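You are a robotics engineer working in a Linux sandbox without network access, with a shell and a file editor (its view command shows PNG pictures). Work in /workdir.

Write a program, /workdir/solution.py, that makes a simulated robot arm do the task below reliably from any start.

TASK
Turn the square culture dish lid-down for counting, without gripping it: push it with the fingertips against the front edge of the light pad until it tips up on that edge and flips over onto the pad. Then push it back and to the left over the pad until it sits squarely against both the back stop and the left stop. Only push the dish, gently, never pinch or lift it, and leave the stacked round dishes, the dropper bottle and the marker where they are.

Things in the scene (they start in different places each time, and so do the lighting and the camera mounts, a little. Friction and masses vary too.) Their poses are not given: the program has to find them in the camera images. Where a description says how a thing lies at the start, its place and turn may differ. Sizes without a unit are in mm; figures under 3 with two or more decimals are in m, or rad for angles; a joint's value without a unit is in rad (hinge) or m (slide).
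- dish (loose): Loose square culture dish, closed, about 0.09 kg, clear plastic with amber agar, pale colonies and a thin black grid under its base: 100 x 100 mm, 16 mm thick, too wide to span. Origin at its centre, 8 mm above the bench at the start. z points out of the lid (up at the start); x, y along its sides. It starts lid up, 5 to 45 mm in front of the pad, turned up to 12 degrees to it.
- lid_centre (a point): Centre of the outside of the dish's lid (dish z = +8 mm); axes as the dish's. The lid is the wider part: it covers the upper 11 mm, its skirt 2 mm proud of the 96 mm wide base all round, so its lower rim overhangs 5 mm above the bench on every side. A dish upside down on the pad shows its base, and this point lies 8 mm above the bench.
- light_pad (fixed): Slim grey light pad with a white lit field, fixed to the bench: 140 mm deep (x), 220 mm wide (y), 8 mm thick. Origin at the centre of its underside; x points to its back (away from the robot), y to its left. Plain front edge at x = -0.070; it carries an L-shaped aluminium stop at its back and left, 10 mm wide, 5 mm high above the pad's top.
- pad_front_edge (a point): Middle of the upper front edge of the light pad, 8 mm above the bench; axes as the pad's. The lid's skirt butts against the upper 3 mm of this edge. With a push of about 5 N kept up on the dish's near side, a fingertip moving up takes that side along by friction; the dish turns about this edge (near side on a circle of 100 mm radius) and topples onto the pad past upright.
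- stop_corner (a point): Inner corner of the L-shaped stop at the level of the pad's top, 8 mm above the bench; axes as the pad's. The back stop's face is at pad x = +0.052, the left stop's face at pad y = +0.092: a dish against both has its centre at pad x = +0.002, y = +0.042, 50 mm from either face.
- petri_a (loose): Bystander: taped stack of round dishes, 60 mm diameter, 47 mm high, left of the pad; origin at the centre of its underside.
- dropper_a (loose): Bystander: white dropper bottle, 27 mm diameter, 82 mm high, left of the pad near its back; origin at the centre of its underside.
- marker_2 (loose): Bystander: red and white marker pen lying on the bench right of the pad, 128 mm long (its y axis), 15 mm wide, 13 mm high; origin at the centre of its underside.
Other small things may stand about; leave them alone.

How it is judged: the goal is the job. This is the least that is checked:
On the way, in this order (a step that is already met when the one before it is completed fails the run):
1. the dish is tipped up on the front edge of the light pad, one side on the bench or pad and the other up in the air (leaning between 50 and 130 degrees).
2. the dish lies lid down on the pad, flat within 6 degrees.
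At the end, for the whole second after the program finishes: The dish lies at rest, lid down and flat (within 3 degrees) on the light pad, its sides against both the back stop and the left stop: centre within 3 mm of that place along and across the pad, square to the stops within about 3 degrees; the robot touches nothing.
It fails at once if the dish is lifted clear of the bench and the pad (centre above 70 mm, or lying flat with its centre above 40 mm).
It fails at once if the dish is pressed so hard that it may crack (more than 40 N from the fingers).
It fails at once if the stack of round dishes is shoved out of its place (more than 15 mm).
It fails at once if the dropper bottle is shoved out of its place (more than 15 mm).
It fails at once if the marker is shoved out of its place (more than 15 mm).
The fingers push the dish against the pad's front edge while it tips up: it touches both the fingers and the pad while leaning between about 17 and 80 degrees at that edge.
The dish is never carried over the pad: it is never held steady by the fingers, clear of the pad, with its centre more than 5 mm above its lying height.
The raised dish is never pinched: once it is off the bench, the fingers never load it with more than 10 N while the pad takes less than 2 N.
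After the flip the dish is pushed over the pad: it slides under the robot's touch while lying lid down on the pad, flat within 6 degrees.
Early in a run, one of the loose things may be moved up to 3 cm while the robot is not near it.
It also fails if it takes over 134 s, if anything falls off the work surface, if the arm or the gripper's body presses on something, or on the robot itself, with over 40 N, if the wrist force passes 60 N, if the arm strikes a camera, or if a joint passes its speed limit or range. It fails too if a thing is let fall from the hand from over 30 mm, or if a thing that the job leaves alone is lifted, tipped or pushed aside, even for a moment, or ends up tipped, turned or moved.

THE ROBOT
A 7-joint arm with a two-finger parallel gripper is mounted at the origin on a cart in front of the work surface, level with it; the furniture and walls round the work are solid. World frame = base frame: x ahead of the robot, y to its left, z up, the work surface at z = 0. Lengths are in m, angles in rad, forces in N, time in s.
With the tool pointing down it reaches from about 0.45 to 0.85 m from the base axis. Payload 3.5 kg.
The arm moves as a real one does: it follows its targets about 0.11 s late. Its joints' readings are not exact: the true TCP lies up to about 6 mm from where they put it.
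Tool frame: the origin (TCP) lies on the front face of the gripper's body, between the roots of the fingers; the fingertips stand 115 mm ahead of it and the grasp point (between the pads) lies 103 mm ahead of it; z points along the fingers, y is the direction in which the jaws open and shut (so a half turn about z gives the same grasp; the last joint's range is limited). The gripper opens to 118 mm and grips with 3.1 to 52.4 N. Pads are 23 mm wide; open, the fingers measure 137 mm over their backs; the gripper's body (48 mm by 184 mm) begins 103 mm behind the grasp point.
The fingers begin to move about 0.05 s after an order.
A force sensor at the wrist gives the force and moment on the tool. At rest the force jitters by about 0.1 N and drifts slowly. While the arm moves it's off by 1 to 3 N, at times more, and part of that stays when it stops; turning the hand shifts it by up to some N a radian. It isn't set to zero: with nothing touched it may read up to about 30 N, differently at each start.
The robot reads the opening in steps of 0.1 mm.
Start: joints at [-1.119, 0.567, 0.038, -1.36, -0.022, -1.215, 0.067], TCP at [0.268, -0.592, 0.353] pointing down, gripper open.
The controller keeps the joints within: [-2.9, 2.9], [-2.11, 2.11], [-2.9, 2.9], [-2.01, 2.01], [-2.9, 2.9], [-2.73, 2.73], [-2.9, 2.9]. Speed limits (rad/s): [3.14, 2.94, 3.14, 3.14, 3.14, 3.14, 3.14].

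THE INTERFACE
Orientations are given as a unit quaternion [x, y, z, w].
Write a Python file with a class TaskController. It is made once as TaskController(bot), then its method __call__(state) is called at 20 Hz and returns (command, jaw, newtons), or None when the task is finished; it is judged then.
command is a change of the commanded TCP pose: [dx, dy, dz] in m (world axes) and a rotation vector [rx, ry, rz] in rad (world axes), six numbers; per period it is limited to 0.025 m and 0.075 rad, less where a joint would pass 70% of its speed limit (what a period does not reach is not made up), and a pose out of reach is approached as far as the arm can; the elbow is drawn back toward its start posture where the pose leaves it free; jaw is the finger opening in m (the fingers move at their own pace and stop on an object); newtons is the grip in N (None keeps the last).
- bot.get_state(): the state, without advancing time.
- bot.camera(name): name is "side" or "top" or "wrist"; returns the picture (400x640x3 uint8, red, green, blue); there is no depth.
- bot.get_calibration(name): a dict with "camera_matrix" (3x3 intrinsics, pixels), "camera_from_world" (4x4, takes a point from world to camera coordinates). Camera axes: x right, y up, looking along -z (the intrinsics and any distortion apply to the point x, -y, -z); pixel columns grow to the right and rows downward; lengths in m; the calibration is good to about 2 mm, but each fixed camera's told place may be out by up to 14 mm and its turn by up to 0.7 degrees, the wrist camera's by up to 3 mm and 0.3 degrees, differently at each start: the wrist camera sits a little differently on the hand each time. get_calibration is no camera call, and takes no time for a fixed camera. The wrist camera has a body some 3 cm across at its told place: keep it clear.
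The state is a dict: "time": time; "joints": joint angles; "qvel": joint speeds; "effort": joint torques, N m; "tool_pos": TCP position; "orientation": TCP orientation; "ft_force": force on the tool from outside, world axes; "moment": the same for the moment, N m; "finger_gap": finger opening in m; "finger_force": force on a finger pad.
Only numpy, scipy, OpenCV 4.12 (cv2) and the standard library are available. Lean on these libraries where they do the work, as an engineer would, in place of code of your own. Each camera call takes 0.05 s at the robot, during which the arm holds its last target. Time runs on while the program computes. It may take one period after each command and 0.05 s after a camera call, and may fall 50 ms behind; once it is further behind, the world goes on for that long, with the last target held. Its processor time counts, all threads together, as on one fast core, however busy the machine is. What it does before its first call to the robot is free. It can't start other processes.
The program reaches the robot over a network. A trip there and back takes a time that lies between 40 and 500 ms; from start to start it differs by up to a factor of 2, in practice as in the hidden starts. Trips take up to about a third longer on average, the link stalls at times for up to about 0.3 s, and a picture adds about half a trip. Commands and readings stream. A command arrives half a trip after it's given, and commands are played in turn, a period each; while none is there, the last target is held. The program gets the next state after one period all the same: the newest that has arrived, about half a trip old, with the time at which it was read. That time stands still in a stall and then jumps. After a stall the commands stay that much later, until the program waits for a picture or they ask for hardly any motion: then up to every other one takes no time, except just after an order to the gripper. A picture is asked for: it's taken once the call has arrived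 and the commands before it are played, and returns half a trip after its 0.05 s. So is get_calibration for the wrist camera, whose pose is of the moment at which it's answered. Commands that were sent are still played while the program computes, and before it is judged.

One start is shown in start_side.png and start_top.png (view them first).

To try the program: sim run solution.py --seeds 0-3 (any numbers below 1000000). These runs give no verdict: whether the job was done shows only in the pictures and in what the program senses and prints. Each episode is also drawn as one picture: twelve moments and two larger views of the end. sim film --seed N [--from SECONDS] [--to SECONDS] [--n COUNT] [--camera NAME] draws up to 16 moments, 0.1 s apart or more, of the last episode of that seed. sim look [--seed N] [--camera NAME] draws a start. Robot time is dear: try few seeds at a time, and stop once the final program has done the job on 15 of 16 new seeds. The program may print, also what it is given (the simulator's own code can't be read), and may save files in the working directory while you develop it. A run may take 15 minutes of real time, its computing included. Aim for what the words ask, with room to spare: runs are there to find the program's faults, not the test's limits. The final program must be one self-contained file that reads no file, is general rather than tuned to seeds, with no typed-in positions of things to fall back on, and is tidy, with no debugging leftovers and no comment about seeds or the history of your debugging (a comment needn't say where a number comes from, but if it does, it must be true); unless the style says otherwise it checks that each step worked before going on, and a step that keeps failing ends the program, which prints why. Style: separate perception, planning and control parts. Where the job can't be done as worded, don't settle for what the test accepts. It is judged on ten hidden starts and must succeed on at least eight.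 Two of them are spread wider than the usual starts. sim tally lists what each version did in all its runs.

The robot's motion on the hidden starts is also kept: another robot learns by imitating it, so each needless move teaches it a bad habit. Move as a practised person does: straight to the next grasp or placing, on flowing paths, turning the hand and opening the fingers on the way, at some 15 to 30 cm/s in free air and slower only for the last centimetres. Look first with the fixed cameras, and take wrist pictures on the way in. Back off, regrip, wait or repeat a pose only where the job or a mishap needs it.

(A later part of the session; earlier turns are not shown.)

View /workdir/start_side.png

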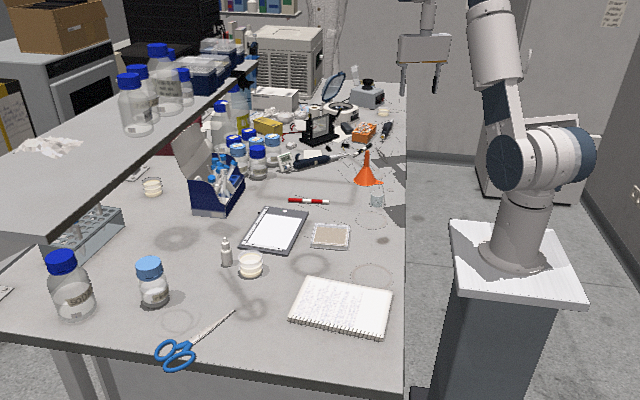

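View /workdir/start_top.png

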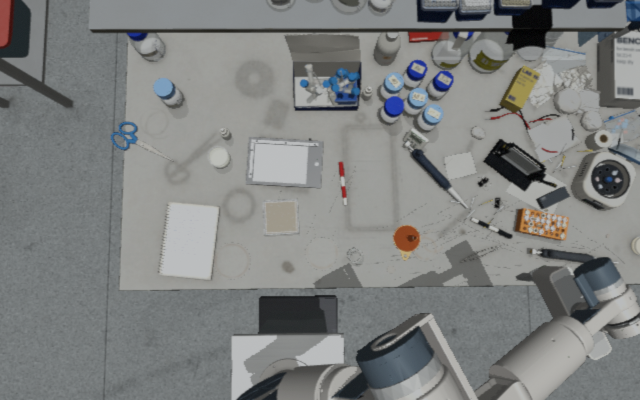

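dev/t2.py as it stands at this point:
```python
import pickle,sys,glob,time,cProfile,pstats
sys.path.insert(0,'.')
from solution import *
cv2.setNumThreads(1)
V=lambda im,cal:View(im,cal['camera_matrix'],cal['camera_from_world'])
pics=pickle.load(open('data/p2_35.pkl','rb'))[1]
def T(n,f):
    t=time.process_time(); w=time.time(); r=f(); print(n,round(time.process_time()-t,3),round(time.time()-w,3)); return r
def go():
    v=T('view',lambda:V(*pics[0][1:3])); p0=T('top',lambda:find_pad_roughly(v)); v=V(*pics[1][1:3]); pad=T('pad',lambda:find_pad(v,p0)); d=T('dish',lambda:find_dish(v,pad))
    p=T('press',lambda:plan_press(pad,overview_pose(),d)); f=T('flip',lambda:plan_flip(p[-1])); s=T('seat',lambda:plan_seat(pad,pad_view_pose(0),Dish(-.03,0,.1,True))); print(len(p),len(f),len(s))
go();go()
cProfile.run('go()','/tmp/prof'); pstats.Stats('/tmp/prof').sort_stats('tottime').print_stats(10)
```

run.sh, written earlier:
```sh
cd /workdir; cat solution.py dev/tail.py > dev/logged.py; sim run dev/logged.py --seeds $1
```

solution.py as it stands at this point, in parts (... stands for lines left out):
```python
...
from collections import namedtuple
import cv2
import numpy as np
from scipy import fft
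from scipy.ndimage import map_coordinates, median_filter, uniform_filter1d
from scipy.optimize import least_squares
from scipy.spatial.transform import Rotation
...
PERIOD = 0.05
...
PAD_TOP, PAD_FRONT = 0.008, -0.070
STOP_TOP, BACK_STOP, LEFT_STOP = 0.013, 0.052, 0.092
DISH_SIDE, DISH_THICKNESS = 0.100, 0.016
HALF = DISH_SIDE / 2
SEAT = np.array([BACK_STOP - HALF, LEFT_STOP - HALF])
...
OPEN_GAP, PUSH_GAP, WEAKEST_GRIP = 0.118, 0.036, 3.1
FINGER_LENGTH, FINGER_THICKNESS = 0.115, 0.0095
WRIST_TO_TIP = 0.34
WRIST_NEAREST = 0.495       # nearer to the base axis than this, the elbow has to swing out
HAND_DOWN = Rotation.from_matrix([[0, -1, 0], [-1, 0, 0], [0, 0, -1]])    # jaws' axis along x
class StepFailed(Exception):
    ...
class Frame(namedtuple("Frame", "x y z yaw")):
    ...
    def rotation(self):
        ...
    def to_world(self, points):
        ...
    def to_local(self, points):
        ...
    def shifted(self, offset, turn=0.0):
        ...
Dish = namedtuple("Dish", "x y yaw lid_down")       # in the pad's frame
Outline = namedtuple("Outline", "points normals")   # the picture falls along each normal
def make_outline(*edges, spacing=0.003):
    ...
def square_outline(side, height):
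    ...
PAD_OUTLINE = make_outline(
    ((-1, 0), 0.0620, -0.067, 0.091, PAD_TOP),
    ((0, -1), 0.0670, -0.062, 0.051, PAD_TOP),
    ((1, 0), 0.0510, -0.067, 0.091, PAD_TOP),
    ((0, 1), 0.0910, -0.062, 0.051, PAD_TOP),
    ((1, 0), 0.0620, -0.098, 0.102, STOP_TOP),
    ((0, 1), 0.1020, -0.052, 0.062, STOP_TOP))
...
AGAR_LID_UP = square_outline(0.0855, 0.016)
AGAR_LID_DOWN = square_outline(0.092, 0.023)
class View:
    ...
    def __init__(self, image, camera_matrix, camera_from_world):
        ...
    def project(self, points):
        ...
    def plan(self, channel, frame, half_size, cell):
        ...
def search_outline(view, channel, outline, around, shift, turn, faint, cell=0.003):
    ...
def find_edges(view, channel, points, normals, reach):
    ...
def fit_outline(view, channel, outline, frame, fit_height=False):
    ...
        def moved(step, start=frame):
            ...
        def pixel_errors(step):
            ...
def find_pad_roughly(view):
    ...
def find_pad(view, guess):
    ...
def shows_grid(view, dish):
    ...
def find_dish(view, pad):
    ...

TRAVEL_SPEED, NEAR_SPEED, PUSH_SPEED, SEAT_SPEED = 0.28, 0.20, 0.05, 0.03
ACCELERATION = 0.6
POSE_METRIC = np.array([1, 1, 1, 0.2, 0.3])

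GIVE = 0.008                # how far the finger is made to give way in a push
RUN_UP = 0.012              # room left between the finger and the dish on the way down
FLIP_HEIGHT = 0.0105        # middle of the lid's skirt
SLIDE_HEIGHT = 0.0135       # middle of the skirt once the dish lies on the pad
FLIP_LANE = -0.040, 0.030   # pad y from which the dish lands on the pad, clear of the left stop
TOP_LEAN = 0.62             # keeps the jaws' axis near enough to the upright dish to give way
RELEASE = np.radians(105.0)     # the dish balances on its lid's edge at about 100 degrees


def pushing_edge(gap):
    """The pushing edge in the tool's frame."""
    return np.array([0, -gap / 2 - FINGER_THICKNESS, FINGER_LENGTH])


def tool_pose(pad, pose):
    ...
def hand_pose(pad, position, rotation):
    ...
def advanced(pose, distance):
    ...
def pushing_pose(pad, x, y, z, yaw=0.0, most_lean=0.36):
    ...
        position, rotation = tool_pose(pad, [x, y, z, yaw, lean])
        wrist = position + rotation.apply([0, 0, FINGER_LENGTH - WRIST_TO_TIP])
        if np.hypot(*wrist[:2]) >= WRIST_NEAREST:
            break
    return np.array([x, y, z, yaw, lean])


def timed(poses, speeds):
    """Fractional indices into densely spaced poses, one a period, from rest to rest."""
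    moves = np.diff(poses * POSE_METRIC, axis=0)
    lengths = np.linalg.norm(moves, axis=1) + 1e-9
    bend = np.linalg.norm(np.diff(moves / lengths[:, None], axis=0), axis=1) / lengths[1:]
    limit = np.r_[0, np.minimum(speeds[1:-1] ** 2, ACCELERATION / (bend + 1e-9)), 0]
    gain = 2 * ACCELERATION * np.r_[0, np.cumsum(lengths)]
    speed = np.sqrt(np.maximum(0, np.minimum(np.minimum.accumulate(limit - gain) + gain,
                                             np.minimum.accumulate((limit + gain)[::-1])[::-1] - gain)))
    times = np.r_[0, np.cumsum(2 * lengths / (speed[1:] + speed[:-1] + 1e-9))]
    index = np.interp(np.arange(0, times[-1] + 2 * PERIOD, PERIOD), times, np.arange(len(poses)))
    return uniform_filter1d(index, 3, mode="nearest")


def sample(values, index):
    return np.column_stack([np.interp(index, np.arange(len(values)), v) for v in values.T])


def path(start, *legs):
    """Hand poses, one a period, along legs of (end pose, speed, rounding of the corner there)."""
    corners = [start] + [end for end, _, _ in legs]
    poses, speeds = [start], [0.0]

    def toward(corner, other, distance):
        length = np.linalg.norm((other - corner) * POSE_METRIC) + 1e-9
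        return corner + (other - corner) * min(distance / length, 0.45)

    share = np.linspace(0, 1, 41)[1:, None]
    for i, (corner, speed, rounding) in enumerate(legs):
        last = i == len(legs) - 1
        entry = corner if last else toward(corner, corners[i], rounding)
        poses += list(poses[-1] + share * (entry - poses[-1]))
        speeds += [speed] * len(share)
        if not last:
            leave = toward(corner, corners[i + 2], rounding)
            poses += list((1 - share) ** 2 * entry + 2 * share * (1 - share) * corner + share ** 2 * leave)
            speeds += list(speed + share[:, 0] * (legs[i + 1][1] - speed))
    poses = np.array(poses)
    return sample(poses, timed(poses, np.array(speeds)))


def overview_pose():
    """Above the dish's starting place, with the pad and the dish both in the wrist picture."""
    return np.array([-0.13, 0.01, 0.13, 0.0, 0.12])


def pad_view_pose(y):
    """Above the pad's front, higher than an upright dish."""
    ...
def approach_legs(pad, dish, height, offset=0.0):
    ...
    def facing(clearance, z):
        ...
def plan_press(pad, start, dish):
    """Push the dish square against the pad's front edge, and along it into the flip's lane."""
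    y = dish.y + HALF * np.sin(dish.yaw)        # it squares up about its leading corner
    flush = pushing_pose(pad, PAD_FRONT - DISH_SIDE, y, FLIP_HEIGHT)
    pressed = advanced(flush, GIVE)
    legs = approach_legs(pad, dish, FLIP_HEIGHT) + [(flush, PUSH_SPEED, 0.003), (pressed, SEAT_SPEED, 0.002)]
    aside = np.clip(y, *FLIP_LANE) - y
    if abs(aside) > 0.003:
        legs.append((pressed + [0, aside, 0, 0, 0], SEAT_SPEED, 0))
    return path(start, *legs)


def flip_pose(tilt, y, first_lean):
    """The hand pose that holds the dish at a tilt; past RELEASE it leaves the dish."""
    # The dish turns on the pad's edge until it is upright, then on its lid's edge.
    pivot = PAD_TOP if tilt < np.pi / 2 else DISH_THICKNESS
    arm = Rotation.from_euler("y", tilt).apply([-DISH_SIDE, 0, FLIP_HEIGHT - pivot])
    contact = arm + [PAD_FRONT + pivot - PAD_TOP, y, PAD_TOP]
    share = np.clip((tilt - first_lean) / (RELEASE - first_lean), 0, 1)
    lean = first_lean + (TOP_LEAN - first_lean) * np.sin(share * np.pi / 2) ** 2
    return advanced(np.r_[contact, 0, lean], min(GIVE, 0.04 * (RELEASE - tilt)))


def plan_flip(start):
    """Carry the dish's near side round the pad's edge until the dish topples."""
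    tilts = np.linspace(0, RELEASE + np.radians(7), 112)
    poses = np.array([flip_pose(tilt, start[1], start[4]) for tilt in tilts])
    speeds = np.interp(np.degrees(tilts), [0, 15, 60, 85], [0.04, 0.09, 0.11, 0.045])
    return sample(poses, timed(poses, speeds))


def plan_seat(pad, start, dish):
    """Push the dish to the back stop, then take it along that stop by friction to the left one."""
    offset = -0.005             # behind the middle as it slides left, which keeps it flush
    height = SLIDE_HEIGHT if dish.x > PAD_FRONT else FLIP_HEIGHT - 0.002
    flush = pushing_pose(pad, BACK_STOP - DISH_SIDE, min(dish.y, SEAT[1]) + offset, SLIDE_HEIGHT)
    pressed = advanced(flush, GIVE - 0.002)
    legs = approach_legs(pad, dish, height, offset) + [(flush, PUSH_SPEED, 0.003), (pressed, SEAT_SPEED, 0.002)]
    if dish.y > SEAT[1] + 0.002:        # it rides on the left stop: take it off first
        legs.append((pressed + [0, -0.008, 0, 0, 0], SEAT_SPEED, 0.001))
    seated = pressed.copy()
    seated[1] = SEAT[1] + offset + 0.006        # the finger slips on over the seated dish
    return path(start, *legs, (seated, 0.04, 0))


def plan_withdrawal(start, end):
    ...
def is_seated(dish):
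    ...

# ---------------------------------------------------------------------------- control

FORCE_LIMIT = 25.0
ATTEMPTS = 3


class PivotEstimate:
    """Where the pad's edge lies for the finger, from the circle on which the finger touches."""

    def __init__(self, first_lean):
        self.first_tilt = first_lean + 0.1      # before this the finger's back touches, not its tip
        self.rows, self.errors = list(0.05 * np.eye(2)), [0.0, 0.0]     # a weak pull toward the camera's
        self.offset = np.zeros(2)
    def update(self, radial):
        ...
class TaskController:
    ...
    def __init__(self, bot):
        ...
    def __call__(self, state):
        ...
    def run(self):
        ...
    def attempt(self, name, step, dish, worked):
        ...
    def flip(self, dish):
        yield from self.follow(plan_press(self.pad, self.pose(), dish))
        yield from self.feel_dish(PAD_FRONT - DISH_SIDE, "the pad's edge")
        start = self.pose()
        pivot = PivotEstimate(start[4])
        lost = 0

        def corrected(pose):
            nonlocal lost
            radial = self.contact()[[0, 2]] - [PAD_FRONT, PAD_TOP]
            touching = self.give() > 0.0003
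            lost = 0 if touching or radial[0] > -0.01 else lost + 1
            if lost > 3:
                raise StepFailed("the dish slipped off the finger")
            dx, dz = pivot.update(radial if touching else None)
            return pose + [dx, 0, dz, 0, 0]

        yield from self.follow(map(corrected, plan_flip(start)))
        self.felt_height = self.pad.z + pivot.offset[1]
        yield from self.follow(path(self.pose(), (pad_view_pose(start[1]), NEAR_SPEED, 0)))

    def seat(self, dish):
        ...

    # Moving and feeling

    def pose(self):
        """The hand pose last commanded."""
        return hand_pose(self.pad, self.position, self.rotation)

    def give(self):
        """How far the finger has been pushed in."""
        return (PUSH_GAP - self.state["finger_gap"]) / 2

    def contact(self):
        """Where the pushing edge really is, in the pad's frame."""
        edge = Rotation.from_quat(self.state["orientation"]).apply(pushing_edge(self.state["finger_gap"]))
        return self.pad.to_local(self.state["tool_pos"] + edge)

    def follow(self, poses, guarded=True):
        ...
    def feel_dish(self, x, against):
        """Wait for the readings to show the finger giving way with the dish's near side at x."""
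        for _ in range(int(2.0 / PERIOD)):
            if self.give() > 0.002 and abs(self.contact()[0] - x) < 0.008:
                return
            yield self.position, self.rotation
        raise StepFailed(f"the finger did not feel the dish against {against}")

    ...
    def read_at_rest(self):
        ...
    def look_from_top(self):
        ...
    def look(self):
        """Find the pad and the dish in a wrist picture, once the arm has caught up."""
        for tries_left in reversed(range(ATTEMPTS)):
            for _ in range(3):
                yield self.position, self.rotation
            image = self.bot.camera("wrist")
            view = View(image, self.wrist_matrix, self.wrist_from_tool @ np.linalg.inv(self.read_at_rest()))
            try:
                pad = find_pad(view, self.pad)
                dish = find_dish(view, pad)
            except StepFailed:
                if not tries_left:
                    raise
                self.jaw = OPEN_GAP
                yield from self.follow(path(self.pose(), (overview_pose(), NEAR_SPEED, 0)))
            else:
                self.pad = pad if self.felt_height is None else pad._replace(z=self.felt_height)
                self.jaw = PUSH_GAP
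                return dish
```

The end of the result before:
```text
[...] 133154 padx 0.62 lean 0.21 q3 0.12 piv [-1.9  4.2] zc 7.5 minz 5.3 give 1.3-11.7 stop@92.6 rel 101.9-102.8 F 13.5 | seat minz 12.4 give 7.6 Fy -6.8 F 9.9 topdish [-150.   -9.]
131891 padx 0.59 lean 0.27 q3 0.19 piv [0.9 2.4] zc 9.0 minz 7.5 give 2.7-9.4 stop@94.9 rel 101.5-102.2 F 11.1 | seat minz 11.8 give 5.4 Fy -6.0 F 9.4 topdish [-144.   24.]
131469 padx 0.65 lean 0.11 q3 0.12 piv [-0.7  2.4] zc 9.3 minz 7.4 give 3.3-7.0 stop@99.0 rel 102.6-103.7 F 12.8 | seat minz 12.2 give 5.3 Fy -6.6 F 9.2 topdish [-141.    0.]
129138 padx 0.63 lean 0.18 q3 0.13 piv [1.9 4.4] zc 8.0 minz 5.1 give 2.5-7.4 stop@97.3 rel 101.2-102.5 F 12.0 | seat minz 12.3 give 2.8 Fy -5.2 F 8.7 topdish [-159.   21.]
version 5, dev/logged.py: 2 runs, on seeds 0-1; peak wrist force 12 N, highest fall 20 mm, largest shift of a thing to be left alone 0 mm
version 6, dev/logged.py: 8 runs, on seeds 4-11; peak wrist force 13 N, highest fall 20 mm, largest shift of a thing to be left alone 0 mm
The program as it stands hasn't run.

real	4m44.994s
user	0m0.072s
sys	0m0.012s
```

```bash
cd /workdir; cat > dev/arc.py <<'E'
import pickle,sys
sys.path.insert(0,'.')
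from solution import *
np.set_printoptions(precision=1,suppress=True,linewidth=200)
for k in sys.argv[1:]:
    d=pickle.load(open(f'data/r_{k}.pkl','rb')); log=[l for l in d['log'] if 'flip' in l['tag']]; pad=Frame(*log[0]['pad'])
    C=np.array([hand_pose(pad,l['cp'],Rotation.from_quat(l['cq'])) for l in log]); M=np.array([hand_pose(pad,l['tool_pos'],Rotation.from_quat(l['orientation'])) for l in log])
    pol=lambda P:(np.degrees(np.arctan2(P[:,2]-.008,-P[:,0]-.07)),np.hypot(P[:,2]-.008,P[:,0]+.07)*1e3)
    tc,rc=pol(C); tm,rm=pol(M); a=np.nonzero(tc<3)[0][-1]; b=tc.argmax(); print(k)
    for i in range(a,tm.argmax(),3):
        l=log[i]; print('t %.2f th %.0f dr %.2f dlean %.3f give %.1f'%(l['time'],tm[i],rm[i]-np.interp(tm[i],tc[a:b],rc[a:b]),M[i,4]-np.interp(tm[i],tc[a:b],C[a:b,4]),(PUSH_GAP-l['finger_gap'])*500),'cmdth %.0f'%tc[i],np.round(l['qvel'],2).tolist(),l['effort'][[1,3,5]])
E
python3 dev/arc.py 129854 133154 128751
cat > dev/cal.py <<'E'
import pickle,sys,glob
sys.path.insert(0,'.')
from solution import *
np.set_printoptions(precision=2,suppress=True,linewidth=200)
out=[]
keys=np.c_[PAD_OUTLINE.normals[:,:2],(PAD_OUTLINE.points*PAD_OUTLINE.normals).sum(1)].round(5); U,idx=np.unique(keys,axis=0,return_inverse=True); print(U*[1,1,1e3])
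for fn in sorted(glob.glob('data/r_*')):
    d=pickle.load(open(fn,'rb')); _,im,st=d['pics'][1]; T=np.eye(4); T[:3,:3]=Rotation.from_quat(st['orientation']).as_matrix(); T[:3,3]=st['tool_pos']
    v=View(im,d['K'],d['mount']@np.linalg.inv(T)); pad=find_pad(v,Frame(*d['log'][-1]['pad'])); z=pad.z
    pad,_=fit_outline(v,v.brightness,PAD_OUTLINE,pad._replace(z=0.))
    o=find_edges(v,v.brightness,pad.to_world(PAD_OUTLINE.points),pad.rotation.apply(PAD_OUTLINE.normals),.003)
    out.append([np.nanmedian(o[idx==i])*1e3 for i in range(6)]); print(fn,'%.1f'%(z*1e3),np.array(out[-1]),[int(np.isfinite(o[idx==i]).sum()) for i in range(6)])
print(np.nanmean(out,0),np.nanstd(out,0))
E
python3 dev/cal.py
```

```text
129854
t 7.95 th 3 dr 4.84 dlean 0.000 give 7.0 cmdth 2 [-0.0, 0.01, -0.0, 0.07, 0.0, -0.0, 0.01] [-17.5  17.4   2.4]
t 8.10 th 2 dr 0.68 dlean -0.004 give 11.1 cmdth 7 [-0.0, 0.02, 0.0, 0.02, 0.0, 0.0, 0.0] [-24.1  16.9   1.6]
t 8.23 th 2 dr 0.32 dlean -0.004 give 11.5 cmdth 13 [-0.0, 0.0, -0.0, 0.0, 0.0, 0.0, 0.0] [-22.7  17.5   1.5]
t 8.41 th 2 dr 0.13 dlean -0.004 give 11.7 cmdth 21 [0.0, -0.0, 0.0, 0.0, -0.0, 0.0, 0.0] [-37.7  17.7   0.4]
t 8.55 th 3 dr 0.73 dlean -0.001 give 11.1 cmdth 30 [-0.0, -0.05, -0.0, 0.02, -0.0, -0.11, 0.01] [-66.   18.   -0.4]
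t 8.71 th 8 dr 0.79 dlean -0.000 give 10.5 cmdth 38 [0.0, -0.11, -0.02, 0.06, 0.0, -0.16, 0.02] [-58.1  18.2  -0.6]
t 8.86 th 15 dr 0.57 dlean -0.001 give 10.1 cmdth 46 [0.0, -0.12, -0.01, 0.1, -0.03, -0.22, 0.02] [-55.3  18.7  -0.5]
t 9.01 th 24 dr 0.44 dlean -0.001 give 9.9 cmdth 53 [-0.0, -0.08, -0.01, 0.18, -0.04, -0.31, 0.03] [-48.7  19.6  -0.5]
t 9.14 th 32 dr 0.43 dlean -0.002 give 10.0 cmdth 60 [-0.0, -0.02, 0.0, 0.26, -0.05, -0.39, 0.04] [-47.1  19.8  -0.6]
t 9.28 th 40 dr 0.88 dlean -0.008 give 9.6 cmdth 66 [-0.04, 0.0, 0.0, 0.32, -0.03, -0.44, 0.03] [-22.5  19.7  -0.7]
t 9.45 th 50 dr 2.16 dlean -0.022 give 8.3 cmdth 72 [-0.07, 0.09, 0.07, 0.37, -0.05, -0.48, 0.04] [-12.7  19.3  -0.8]
t 9.61 th 57 dr 2.16 dlean -0.023 give 6.8 cmdth 78 [-0.09, 0.12, 0.09, 0.39, -0.06, -0.49, 0.05] [-16.2  19.2  -0.8]
t 9.76 th 64 dr 2.83 dlean -0.024 give 5.1 cmdth 82 [-0.1, 0.16, 0.11, 0.4, -0.06, -0.48, 0.05] [-15.9  18.7  -1. ]
t 9.91 th 70 dr 3.28 dlean -0.023 give 4.2 cmdth 86 [-0.09, 0.17, 0.11, 0.39, -0.06, -0.44, 0.05] [-19.2  17.9  -1. ]
t 10.06 th 76 dr 3.55 dlean -0.022 give 3.6 cmdth 90 [-0.08, 0.16, 0.1, 0.34, -0.05, -0.37, 0.05] [-21.3  17.3  -1. ]
t 10.20 th 81 dr 3.89 dlean -0.022 give 2.8 cmdth 93 [-0.07, 0.14, 0.09, 0.3, -0.05, -0.3, 0.05] [-22.   16.7  -1.1]
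t 10.35 th 85 dr 4.22 dlean -0.021 give 1.9 cmdth 97 [-0.06, 0.13, 0.08, 0.26, -0.04, -0.25, 0.04] [-22.4  15.9  -1.1]
t 10.51 th 89 dr 4.58 dlean -0.020 give 0.8 cmdth 100 [-0.05, 0.11, 0.08, 0.21, -0.04, -0.2, 0.04] [-22.4  15.6  -1.1]
t 10.66 th 92 dr 4.86 dlean -0.019 give 0.4 cmdth 104 [-0.05, 0.1, 0.07, 0.19, -0.04, -0.17, 0.04] [-22.1  15.9  -1.1]
t 10.80 th 96 dr 4.96 dlean -0.019 give 0.1 cmdth 107 [-0.04, 0.1, 0.07, 0.19, -0.04, -0.15, 0.03] [-22.6  15.6  -1.4]
t 10.91 th 98 dr 4.54 dlean -0.019 give 0.1 cmdth 109 [-0.04, 0.1, 0.07, 0.19, -0.04, -0.15, 0.03] [-25.4  16.1  -2.1]
t 11.11 th 102 dr 2.72 dlean -0.013 give -0.0 cmdth 109 [-0.04, 0.11, 0.09, 0.19, -0.05, -0.18, 0.03] [-29.1  17.8  -3. ]
t 11.25 th 105 dr 1.36 dlean -0.005 give -0.0 cmdth 107 [-0.04, 0.09, 0.07, 0.16, -0.04, -0.12, 0.03] [-32.3  17.6  -3. ]
t 11.37 th 108 dr 0.94 dlean -0.003 give -0.0 cmdth 104 [-0.03, 0.07, 0.06, 0.13, -0.04, -0.08, 0.02] [-33.4  16.8  -3. ]
t 11.37 th 108 dr 0.94 dlean -0.003 give -0.0 cmdth 99 [-0.03, 0.07, 0.06, 0.13, -0.04, -0.08, 0.02] [-33.4  16.8  -3. ]
133154
t 8.38 th 3 dr 4.15 dlean -0.001 give 8.1 cmdth 2 [-0.0, 0.02, -0.0, 0.07, 0.0, -0.0, 0.0] [-18.1  17.7   2.2]
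t 8.53 th 3 dr 0.91 dlean -0.004 give 11.3 cmdth 7 [-0.0, 0.01, -0.0, 0.01, 0.0, -0.0, 0.0] [-24.1  17.6   1.4]
t 8.64 th 3 dr 0.70 dlean -0.004 give 11.5 cmdth 14 [-0.0, -0.0, -0.0, 0.0, 0.0, -0.0, 0.0] [-22.7  17.9   1.3]
t 8.84 th 3 dr 0.61 dlean -0.005 give 11.6 cmdth 22 [-0.0, -0.0, -0.0, 0.0, 0.0, -0.0, 0.0] [-30.5  18.1   0.8]
t 8.98 th 3 dr 1.13 dlean -0.002 give 11.0 cmdth 29 [0.0, -0.02, -0.0, 0.02, 0.0, -0.09, 0.01] [-65.6  18.4  -0.1]
t 9.12 th 7 dr 1.49 dlean 0.001 give 10.3 cmdth 37 [-0.0, -0.1, -0.02, 0.05, 0.0, -0.14, 0.02] [-59.5  18.3  -0.2]
t 9.29 th 14 dr 1.11 dlean 0.000 give 10.2 cmdth 44 [-0.0, -0.1, -0.02, 0.1, -0.03, -0.22, 0.02] [-54.7  19.3  -0.4]
t 9.42 th 20 dr 1.55 dlean 0.001 give 10.0 cmdth 50 [-0.0, -0.08, -0.0, 0.18, -0.04, -0.34, 0.02] [-50.2  20.2  -0.3]
t 9.58 th 29 dr 1.43 dlean -0.000 give 10.4 cmdth 56 [-0.08, -0.01, 0.0, 0.28, -0.02, -0.42, 0.0] [-48.   20.   -0.5]
t 9.74 th 38 dr 1.37 dlean -0.013 give 10.9 cmdth 62 [-0.11, 0.0, 0.05, 0.33, -0.04, -0.47, 0.0] [-15.6  19.5  -0.7]
t 9.84 th 44 dr 2.10 dlean -0.022 give 10.4 cmdth 68 [-0.12, 0.06, 0.07, 0.35, -0.04, -0.49, 0.0] [-11.   19.4  -0.8]
t 10.04 th 52 dr 2.12 dlean -0.024 give 9.2 cmdth 73 [-0.13, 0.1, 0.09, 0.35, -0.04, -0.47, 0.01] [-18.7  18.5  -0.8]
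t 10.18 th 57 dr 2.60 dlean -0.024 give 7.6 cmdth 78 [-0.14, 0.13, 0.11, 0.38, -0.04, -0.51, 0.02] [-15.8  19.5  -0.9]
t 10.32 th 63 dr 2.97 dlean -0.025 give 5.8 cmdth 82 [-0.14, 0.16, 0.12, 0.41, -0.04, -0.51, 0.03] [-16.8  19.2  -1. ]
t 10.47 th 69 dr 3.40 dlean -0.024 give 4.2 cmdth 86 [-0.13, 0.18, 0.12, 0.41, -0.04, -0.48, 0.03] [-19.4  18.2  -1. ]
t 10.64 th 75 dr 3.84 dlean -0.023 give 3.2 cmdth 89 [-0.11, 0.17, 0.11, 0.36, -0.04, -0.39, 0.04] [-21.6  17.5  -1.1]
t 10.78 th 79 dr 3.97 dlean -0.022 give 2.8 cmdth 92 [-0.09, 0.15, 0.1, 0.3, -0.04, -0.32, 0.03] [-23.5  16.9  -1.2]
t 10.93 th 83 dr 4.44 dlean -0.021 give 1.7 cmdth 96 [-0.08, 0.14, 0.09, 0.28, -0.04, -0.28, 0.04] [-22.3  16.5  -1.1]
t 11.09 th 87 dr 4.69 dlean -0.021 give 0.8 cmdth 99 [-0.07, 0.12, 0.08, 0.24, -0.04, -0.23, 0.03] [-23.5  15.8  -1.2]
t 11.22 th 90 dr 4.87 dlean -0.019 give 0.5 cmdth 102 [-0.06, 0.11, 0.08, 0.21, -0.04, -0.19, 0.03] [-23.7  16.1  -1.2]
t 11.34 th 92 dr 5.09 dlean -0.018 give 0.2 cmdth 106 [-0.06, 0.1, 0.07, 0.2, -0.04, -0.18, 0.03] [-22.9  15.9  -1.3]
t 11.53 th 96 dr 5.03 dlean -0.018 give 0.1 cmdth 108 [-0.05, 0.11, 0.07, 0.2, -0.04, -0.16, 0.03] [-24.2  16.3  -1.8]
t 11.69 th 100 dr 3.62 dlean -0.019 give -0.0 cmdth 109 [-0.05, 0.1, 0.08, 0.2, -0.06, -0.18, 0.03] [-27.1  17.8  -3. ]
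t 11.82 th 102 dr 2.56 dlean -0.011 give -0.0 cmdth 108 [-0.07, 0.12, 0.09, 0.2, -0.05, -0.18, 0.03] [-31.9  18.2  -3. ]
t 11.98 th 105 dr 1.09 dlean -0.004 give -0.0 cmdth 105 [-0.05, 0.08, 0.06, 0.17, -0.05, -0.11, 0.02] [-33.9  18.1  -3. ]
t 12.11 th 108 dr 0.74 dlean -0.002 give -0.0 cmdth 101 [-0.03, 0.05, 0.05, 0.09, -0.03, -0.05, 0.02] [-37.9  16.6  -2.9]
t 12.29 th 109 dr 0.45 dlean -0.001 give -0.0 cmdth 96 [-0.0, -0.0, 0.01, 0.0, -0.01, -0.0, 0.0] [-65.4   5.3  -0.6]
128751
t 7.90 th 2 dr 3.13 dlean -0.002 give 6.2 cmdth 3 [-0.02, 0.03, 0.01, 0.07, -0.01, 0.0, -0.0] [-22.4  17.8  -0.2]
t 8.07 th 2 dr 0.37 dlean -0.002 give 9.0 cmdth 8 [-0.0, 0.0, 0.0, 0.01, -0.0, -0.01, -0.0] [-24.2  17.6   0.1]
t 8.20 th 2 dr 0.27 dlean -0.002 give 9.1 cmdth 14 [0.0, 0.0, 0.0, 0.0, 0.0, -0.0, -0.0] [-23.1  17.9  -0. ]
t 8.34 th 2 dr 0.39 dlean -0.002 give 8.9 cmdth 21 [-0.0, 0.0, 0.0, 0.0, -0.0, -0.02, -0.0] [-30.8  18.    0. ]
t 8.52 th 2 dr 1.95 dlean 0.005 give 7.3 cmdth 28 [-0.0, -0.05, -0.0, 0.03, -0.01, -0.1, -0.0] [-66.3  18.4   0. ]
t 8.66 th 7 dr 1.98 dlean 0.007 give 7.1 cmdth 35 [-0.0, -0.1, -0.0, 0.07, -0.03, -0.18, 0.0] [-57.4  19.4  -0.2]
t 8.81 th 14 dr 1.67 dlean 0.010 give 7.5 cmdth 41 [-0.02, -0.08, -0.0, 0.16, -0.02, -0.31, 0.01] [-51.7  19.4   0. ]
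t 8.93 th 19 dr 1.06 dlean 0.010 give 8.4 cmdth 47 [-0.04, -0.04, 0.0, 0.22, -0.01, -0.39, 0.0] [-51.5  20.5  -0.4]
t 9.10 th 27 dr 0.34 dlean 0.011 give 9.7 cmdth 53 [-0.08, -0.0, 0.05, 0.3, -0.03, -0.48, 0.0] [-42.7  20.2  -0.5]
t 9.26 th 36 dr 0.42 dlean -0.005 give 10.3 cmdth 59 [-0.09, 0.03, 0.06, 0.34, -0.03, -0.51, 0.0] [-11.7  20.   -0.5]
t 9.41 th 42 dr 0.43 dlean -0.010 give 10.1 cmdth 64 [-0.1, 0.09, 0.08, 0.36, -0.03, -0.53, 0.01] [-17.9  20.2  -0.5]
t 9.55 th 48 dr 0.61 dlean -0.010 give 9.6 cmdth 70 [-0.11, 0.12, 0.09, 0.4, -0.03, -0.54, 0.01] [-16.8  20.3  -0.7]
t 9.71 th 54 dr 0.64 dlean -0.011 give 9.3 cmdth 75 [-0.11, 0.15, 0.1, 0.43, -0.04, -0.55, 0.02] [-18.2  20.2  -0.9]
t 9.87 th 60 dr 0.74 dlean -0.013 give 8.6 cmdth 79 [-0.11, 0.18, 0.11, 0.45, -0.04, -0.56, 0.03] [-18.4  20.   -0.9]
t 10.00 th 66 dr 0.83 dlean -0.014 give 7.8 cmdth 83 [-0.11, 0.2, 0.11, 0.46, -0.04, -0.55, 0.03] [-19.8  19.6  -1.1]
t 10.15 th 71 dr 0.99 dlean -0.015 give 7.3 cmdth 86 [-0.09, 0.21, 0.11, 0.43, -0.04, -0.49, 0.03] [-22.2  18.8  -1.1]
t 10.32 th 76 dr 1.12 dlean -0.015 give 7.1 cmdth 90 [-0.08, 0.19, 0.1, 0.39, -0.04, -0.42, 0.04] [-24.1  18.4  -1.1]
t 10.45 th 80 dr 1.29 dlean -0.015 give 6.8 cmdth 93 [-0.07, 0.18, 0.09, 0.35, -0.04, -0.37, 0.03] [-24.9  17.8  -1.2]
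t 10.62 th 85 dr 1.52 dlean -0.015 give 6.3 cmdth 96 [-0.05, 0.16, 0.08, 0.31, -0.04, -0.3, 0.03] [-25.6  17.3  -1.1]
t 10.76 th 88 dr 1.73 dlean -0.014 give 5.9 cmdth 99 [-0.05, 0.14, 0.08, 0.27, -0.04, -0.26, 0.03] [-26.1  16.8  -1.1]
t 10.91 th 91 dr 1.97 dlean -0.014 give 5.4 cmdth 102 [-0.04, 0.12, 0.07, 0.24, -0.03, -0.22, 0.03] [-25.8  16.6  -1.2]
t 11.04 th 94 dr 2.14 dlean -0.013 give 5.5 cmdth 105 [-0.04, 0.12, 0.07, 0.23, -0.04, -0.2, 0.03] [-25.8  17.   -1.3]
t 11.21 th 97 dr 2.28 dlean -0.012 give 5.3 cmdth 109 [-0.03, 0.12, 0.07, 0.24, -0.04, -0.2, 0.03] [-25.5  16.7  -1.3]
t 11.36 th 101 dr 1.96 dlean -0.013 give 3.5 cmdth 110 [-0.03, 0.11, 0.07, 0.25, -0.04, -0.21, 0.03] [-26.8  15.9  -1.4]
t 11.51 th 104 dr 1.61 dlean -0.014 give 0.3 cmdth 109 [-0.03, 0.11, 0.06, 0.23, -0.04, -0.16, 0.03] [-29.1  16.6  -2.4]
t 11.67 th 107 dr 0.62 dlean -0.009 give -0.0 cmdth 107 [-0.02, 0.1, 0.05, 0.2, -0.05, -0.15, 0.03] [-35.3  19.1  -3.1]
t 11.82 th 109 dr 0.22 dlean -0.003 give -0.0 cmdth 103 [-0.01, 0.06, 0.04, 0.1, -0.03, -0.07, 0.02] [-42.2  17.1  -2.9]
t 11.95 th 110 dr 0.15 dlean -0.002 give -0.0 cmdth 98 [-0.0, 0.0, 0.01, -0.0, -0.01, 0.0, 0.0] [-54.9  12.1  -2.2]
[[ -1.   0.  62.]
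 [  0.  -1.  67.]
 [  0.   1.  91.]
 [  0.   1. 102.]
 [  1.   0.  51.]
 [  1.   0.  62.]]
data/r_128751.pkl -5.0 [-1.54 -0.16 -1.78 -1.83  0.12 -0.89] [43, 37, 28, 28, 52, 66]
data/r_129138.pkl -4.2 [-1.6  -1.57 -0.4  -0.22  0.28 -0.56] [48, 37, 31, 31, 52, 65]
data/r_129854.pkl -1.9 [-0.54 -0.31 -0.47 -0.43  0.08 -0.82] [40, 37, 24, 24, 52, 66]
data/r_130628.pkl -0.7 [-0.13 -0.1  -0.22 -0.05  0.28 -0.44] [39, 37, 24, 24, 52, 66]
data/r_130914.pkl -2.0 [-0.33 -0.69 -0.28 -0.15  0.02 -0.95] [49, 37, 33, 32, 52, 66]
data/r_131469.pkl -2.2 [-0.71 -0.35 -0.39 -0.52  0.25 -0.7 ] [38, 37, 24, 24, 52, 66]
data/r_131827.pkl -3.9 [-1.73 -0.14 -1.41 -1.57  0.98 -0.22] [42, 37, 25, 25, 52, 66]
data/r_131891.pkl -2.5 [-0.99 -0.62 -0.28 -0.51  0.27 -0.56] [37, 37, 24, 24, 52, 66]
data/r_133154.pkl -4.1 [-1.07 -0.15 -1.64 -1.65  0.09 -0.91] [43, 37, 28, 27, 52, 66]
data/r_133159.pkl -0.1 [-0.07  0.04  0.12 -0.03  0.46 -0.4 ] [44, 37, 25, 25, 52, 66]
[-0.87 -0.4  -0.68 -0.7   0.28 -0.64] [0.58 0.44 0.64 0.67 0.26 0.23]
```

```bash
cd /workdir; python3 - <<'E'
s=open('solution.py').read()
def rep(a,b):
    global s
    assert s.count(a)==1,a
    s=s.replace(a,b)
a=s.index("def timed("); b=s.index("def overview_pose")
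s=s[:a]+'''def timed(poses, speeds):
    """One pose a period along densely spaced poses, from rest to rest, within the speeds given."""
    moves = np.diff(poses * POSE_METRIC, axis=0)
    lengths = np.linalg.norm(moves, axis=1) + 1e-9
    bend = np.linalg.norm(np.diff(moves / lengths[:, None], axis=0), axis=1) / lengths[1:]
    limit = np.r_[0, np.minimum(speeds[1:-1] ** 2, ACCELERATION / (bend + 1e-9)), 0]    # speed squared
    gain = 2 * ACCELERATION * np.r_[0, np.cumsum(lengths)]
    speeding_up = np.minimum.accumulate(limit - gain) + gain
    slowing_down = np.minimum.accumulate((limit + gain)[::-1])[::-1] - gain
    speed = np.sqrt(np.maximum(0, np.minimum(speeding_up, slowing_down)))
    times = np.r_[0, np.cumsum(2 * lengths / (speed[1:] + speed[:-1] + 1e-9))]
    ticks = np.arange(0, times[-1] + 2 * PERIOD, PERIOD)
    samples = np.column_stack([np.interp(ticks, times, values) for values in poses.T])
    return uniform_filter1d(samples, 3, axis=0, mode="nearest")


def rounded(start, *legs):
    """Dense poses and speeds along legs of (end pose, speed, rounding of the corner there)."""
    corners = [start] + [end for end, _, _ in legs]
    poses, speeds = [start], [legs[0][1]]

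    def toward(corner, other, distance):
        length = np.linalg.norm((other - corner) * POSE_METRIC) + 1e-9
        return corner + (other - corner) * min(distance / length, 0.45)

    share = np.linspace(0, 1, 41)[1:, None]
    for i, (corner, speed, rounding) in enumerate(legs):
        last = i == len(legs) - 1
        entry = corner if last else toward(corner, corners[i], rounding)
        poses += list(poses[-1] + share * (entry - poses[-1]))
        speeds += [speed] * len(share)
        if not last:
            leave = toward(corner, corners[i + 2], rounding)
            poses += list((1 - share) ** 2 * entry + 2 * share * (1 - share) * corner + share ** 2 * leave)
            speeds += list(speed + share[:, 0] * (legs[i + 1][1] - speed))
    return np.array(poses), np.array(speeds)


def path(start, *legs):
    return timed(*rounded(start, *legs))


'''+s[b:]
rep("min(GIVE, 0.04 * (RELEASE - tilt)))","min(GIVE, LIFT_OFF * (RELEASE - tilt)))")
rep("RELEASE = np.radians(105.0)     # the dish balances on its lid's edge at about 100 degrees\n",
    "RELEASE = np.radians(106)   # the dish balances on its lid's edge at about 99 degrees\nLIFT_OFF = 0.08             # give taken back per radian of tilt as the finger leaves the dish\n")
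rep("FLIP_HEIGHT = 0.0105 ","FLIP_HEIGHT = 0.011  ")
a=s.index("def plan_flip("); b=s.index("def plan_seat")
s=s[:a]+'''def plan_flip(start):
    """Take the dish's near side round the pad's edge until it topples, then rise for a look."""
    tilts = np.linspace(0, RELEASE + np.radians(6), 113)
    arc = np.array([flip_pose(tilt, start[1], start[4]) for tilt in tilts])
    arc_speeds = np.interp(np.degrees(tilts), [0, 15, 60, 85], [0.04, 0.09, 0.11, 0.05])
    above = arc[-1] + [0.004, 0, 0.010, 0, 0]
    away, away_speeds = rounded(arc[-1], (above, 0.08, 0.01), (pad_view_pose(start[1]), NEAR_SPEED, 0))
    return timed(np.vstack([arc, away[1:]]), np.r_[arc_speeds, away_speeds[1:]])


'''+s[b:]
rep("advanced(flush, GIVE - 0.002)","advanced(flush, GIVE)")
rep("offset + 0.006 ","offset + 0.008 ")
a=s.index("class PivotEstimate"); b=s.index("class TaskController")
s=s[:a]+'''class FlipTracker:
    """Follows the finger's contact during the flip.

    The contact moves on a circle about the pad's edge, which tells where that edge really is.
    """

    def __init__(self, first_lean):
        self.first_tilt = first_lean + 0.1      # before this the finger's back touches, not its tip
        self.directions, self.errors = list(0.05 * np.eye(2)), [0.0, 0.0]   # a weak pull toward none
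        self.offset = np.zeros(2)               # x, z of the edge from where it was seen
        self.upright = False
        self.misses = 0

    def update(self, contact, touching):
        """Take in a reading; return the correction to add to the planned hand pose."""
        radial = contact[[0, 2]] - [PAD_FRONT, PAD_TOP]
        tilt = np.arctan2(radial[1], -radial[0])
        self.upright |= tilt > np.radians(85)
        if not self.upright:
            self.misses = 0 if touching else self.misses + 1
            if self.misses > 4:
                raise StepFailed("the dish slipped off the finger")
            if touching and tilt > self.first_tilt:
                self.directions.append(radial / np.linalg.norm(radial))
                self.errors.append(np.linalg.norm(radial) - DISH_SIDE)
        best = np.linalg.lstsq(np.array(self.directions), self.errors, rcond=None)[0]
        self.offset += np.clip(best - self.offset, -0.0003, 0.0003)
        return np.array([self.offset[0], 0, self.offset[1], 0, 0])


'''+s[b:]
a=s.index("        pivot = PivotEstimate"); b=s.index("    def seat(")
s=s[:a]+'''        tracker = FlipTracker(start[4])
        yield from self.follow(pose + tracker.update(self.contact(), self.pressing()) for pose in plan_flip(start))
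        self.felt_height = self.pad.z + tracker.offset[1]

'''+s[b:]
rep('''    def give(self):
        """How far the finger has been pushed in."""
        return (PUSH_GAP - self.state["finger_gap"]) / 2
''','''    def pressing(self):
        """Whether the finger bears on something that resists more than a sliding dish does."""
        return self.state["finger_force"] > WEAKEST_GRIP / 2
''')
rep("if self.give() > 0.002 and","if self.pressing() and")
rep("show the finger giving way with","show the finger pressing with")
rep("""                self.pad = pad if self.felt_height is None else pad._replace(z=self.felt_height)
""","""                # The camera and the arm (bench at z = 0) each tell the height to a few mm: take
                # their mean until the finger has felt it.
                self.pad = pad._replace(z=pad.z / 2 if self.felt_height is None else self.felt_height)
""")
open('solution.py','w').write(s)
t=open('dev/tail.py').read().replace('PivotEstimate','FlipTracker'); open('dev/tail.py','w').write(t)
E
python3 dev/t2.py | sed -n 9,16p; time bash dev/run.sh 12-19 | grep -v drawn; python3 dev/summ.py 8; sim tally | tail -2
```

```text
view 0.012 0.012
top 0.026 0.026
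pad 0.022 0.022
dish 0.039 0.039
press 0.007 0.007
flip 0.009 0.01
seat 0.001 0.001
59 92 71
seed 12: ran (19.83 s, 0.44 s of it while the program computed)
  peaks (forces smoothed over 0.04 s; joint_speed as a share of its limit): {'wrist_N': 11.7, 'joint_speed': 0.29}
  printed:
    pad [ 600.9  -22.6   -0.8 -133.2] dish -156.3 -5.3 -8.8 False
    pad [ 599.9  -21.7    0.  -131.4] dish -11.2 -13.8 -0.4 True
    pad [ 6.006e+02 -2.410e+01  4.000e-01 -1.304e+02] dish 1.5 41.7 -0.0 True
    Done: the dish lies lid down at pad x = 1.5 mm, y = 41.7 mm, turned -0.0 degrees.
    key 132401 pivot [-0.71  0.36]
seed 13: ran (19.38 s, 0.38 s of it while the program computed)
  peaks (forces smoothed over 0.04 s; joint_speed as a share of its limit): {'wrist_N': 12.28, 'joint_speed': 0.3}
  printed:
    pad [614.7 -70.2  -1.8 -98.3] dish -164.6 23.2 -11.4 False
    pad [613.2 -69.6  -1.1 -98. ] dish -12.8 11.4 -0.2 True
    pad [ 6.138e+02 -7.110e+01 -4.000e-01 -9.770e+01] dish 1.6 41.7 -0.1 True
    Done: the dish lies lid down at pad x = 1.6 mm, y = 41.7 mm, turned -0.1 degrees.
    key 131621 pivot [1.57 0.8 ]
seed 14: ran (23.28 s, 0.57 s of it while the program computed)
  peaks (forces smoothed over 0.04 s; joint_speed as a share of its limit): {'wrist_N': 14.67, 'joint_speed': 0.32}
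  printed:
    pad [669.7 -58.8  -1.8 141.2] dish -147.5 7.1 5.0 False
    pad [668.  -60.6  -1.5 138.5] dish -13.4 15.8 0.9 True
    pad [670.1 -66.   -1.7 141.8] dish 1.5 48.1 0.0 True
    Tried to seat the dish: the picture shows that it did not work.
    pad [669.1 -59.7  -1.1 142. ] dish 1.5 40.5 -0.0 True
    Done: the dish lies lid down at pad x = 1.5 mm, y = 40.5 mm, turned -0.0 degrees.
    key 128948 pivot [-0.19  0.91]
seed 15: ran (19.86 s, 0.47 s of it while the program computed)
  peaks (forces smoothed over 0.04 s; joint_speed as a share of its limit): {'wrist_N': 12.01, 'joint_speed': 0.3}
  printed:
    pad [ 618.1  -52.9   -0.7 -185.9] dish -149.5 -8.8 -3.5 False
    pad [ 6.171e+02 -5.160e+01 -6.000e-01 -1.848e+02] dish -11.2 -11.7 -0.1 True
    pad [ 6.177e+02 -5.330e+01 -3.000e-01 -1.863e+02] dish 1.6 41.6 0.0 True
    Done: the dish lies lid down at pad x = 1.6 mm, y = 41.6 mm, turned 0.0 degrees.
    key 130056 pivot [-3.12  0.31]
seed 16: ran (20.03 s, 0.58 s of it while the program computed)
  peaks (forces smoothed over 0.04 s; joint_speed as a share of its limit): {'wrist_N': 11.12, 'joint_speed': 0.32}
  printed:
    pad [657.2 -51.5  -1.1 -65.6] dish -148.1 -13.6 8.2 False
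    pad [ 6.551e+02 -5.030e+01 -5.000e-01 -6.570e+01] dish -12.4 -7.2 -0.2 True
    pad [ 6.563e+02 -5.240e+01 -6.000e-01 -6.420e+01] dish 1.6 41.7 -0.1 True
    Done: the dish lies lid down at pad x = 1.6 mm, y = 41.7 mm, turned -0.1 degrees.
    key 133073 pivot [-0.81  0.48]
seed 17: ran (19.57 s, 0.42 s of it while the program computed)
  peaks (forces smoothed over 0.04 s; joint_speed as a share of its limit): {'wrist_N': 11.36, 'joint_speed': 0.3}
  printed:
    pad [624.1  12.   -1.  -58.3] dish -160.4 0.9 2.5 False
    pad [ 6.224e+02  1.330e+01 -5.000e-01 -5.920e+01] dish -12.0 2.7 -0.4 True
    pad [623.3  11.9   0.  -58.1] dish 1.7 41.7 -0.0 True
    Done: the dish lies lid down at pad x = 1.7 mm, y = 41.7 mm, turned -0.0 degrees.
    key 130514 pivot [-0.52  0.48]
seed 18: ran (22.64 s, 3.57 s of it while the program computed)
  peaks (forces smoothed over 0.04 s; joint_speed as a share of its limit): {'wrist_N': 12.09, 'joint_speed': 0.3}
  printed:
    pad [ 589.6   42.4   -0.7 -172. ] dish -137.4 7.9 1.8 False
    pad [ 588.3   41.6   -0.8 -171.4] dish -11.2 9.7 -0.6 True
    pad [ 5.896e+02  4.130e+01  2.000e-01 -1.703e+02] dish 1.6 41.7 -0.1 True
    Done: the dish lies lid down at pad x = 1.6 mm, y = 41.7 mm, turned -0.1 degrees.
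    key 131130 pivot [0.48 0.37]
seed 19: ran (19.06 s, 0.15 s of it while the program computed)
  peaks (forces smoothed over 0.04 s; joint_speed as a share of its limit): {'wrist_N': 11.8, 'joint_speed': 0.28}
  printed:
    pad [ 601.5   76.7   -3.5 -181.4] dish -157.7 14.2 0.8 False
    pad [ 600.5   76.2   -2.9 -180.3] dish -14.8 12.7 -0.5 True
    pad [ 601.1   75.9   -2.1 -180.7] dish 1.6 41.8 -0.0 True
    Done: the dish lies lid down at pad x = 1.6 mm, y = 41.8 mm, turned -0.0 degrees.
    key 131767 pivot [-1.29  1.79]
8 run
132401 padx 0.60 lean 0.28 q3 0.10 piv [-0.6  0.4] zc 11.7 minz 9.6 give 1.7-10.4 stop@86.9 rel 105.1-106.1 F 12.3 | seat minz 12.2 give 7.3 Fy -6.4 F 9.4 topdish [-153.   -6.]
130056 padx 0.62 lean 0.23 q3 0.10 piv [-2.9  0.4] zc 11.5 minz 9.5 give 1.8-9.5 stop@95.1 rel 100.8-104.2 F 12.3 | seat minz 12.3 give 9.5 Fy -7.2 F 9.5 topdish [-147.   -9.]
131621 padx 0.61 lean 0.22 q3 0.09 piv [1.8 0.9] zc 12.0 minz 8.9 give 2.6-6.8 stop@93.2 rel 103.5-104.7 F 12.4 | seat minz 12.2 give 3.6 Fy -7.5 F 9.7 topdish [-165.   24.]
128948 padx 0.67 lean 0.10 q3 0.10 piv [0.1 1. ] zc 10.5 minz 10.0 give 5.8-7.6 stop@105.6 rel 105.6-106.9 F 17.0 | seat minz 11.7 give 7.9 Fy -6.2 F 10.3 topdish [-147.    9.]
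133073 padx 0.66 lean 0.10 q3 0.11 piv [-0.5  0.6] zc 12.0 minz 9.0 give 1.0-10.4 stop@86.1 rel 104.9-105.7 F 11.5 | seat minz 12.1 give 5.8 Fy -7.0 F 9.2 topdish [-147.  -12.]
131130 padx 0.59 lean 0.28 q3 0.22 piv [0.6 0.4] zc 11.6 minz 9.3 give 2.4-8.0 stop@94.5 rel 103.3-104.4 F 12.8 | seat minz 12.2 give 6.3 Fy -6.5 F 9.6 topdish [-135.    9.]
130514 padx 0.62 lean 0.20 q3 0.10 piv [-0.3  0.6] zc 11.6 minz 9.3 give 1.3-10.0 stop@87.2 rel 104.5-105.7 F 11.1 | seat minz 12.1 give 6.3 Fy -5.7 F 9.8 topdish [-159.   -0.]
131767 padx 0.60 lean 0.22 q3 0.20 piv [-1.1  1.9] zc 10.5 minz 7.9 give 1.4-9.6 stop@87.9 rel 105.3-106.5 F 11.9 | seat minz 12.2 give 8.6 Fy -5.3 F 9.0 topdish [-153.   15.]
version 7, dev/logged.py: 8 runs, on seeds 12-19; peak wrist force 15 N, highest fall 19 mm, largest shift of a thing to be left alone 0 mm
The program as it stands hasn't run.

real	4m3.903s
user	0m0.085s
sys	0m0.047s
```

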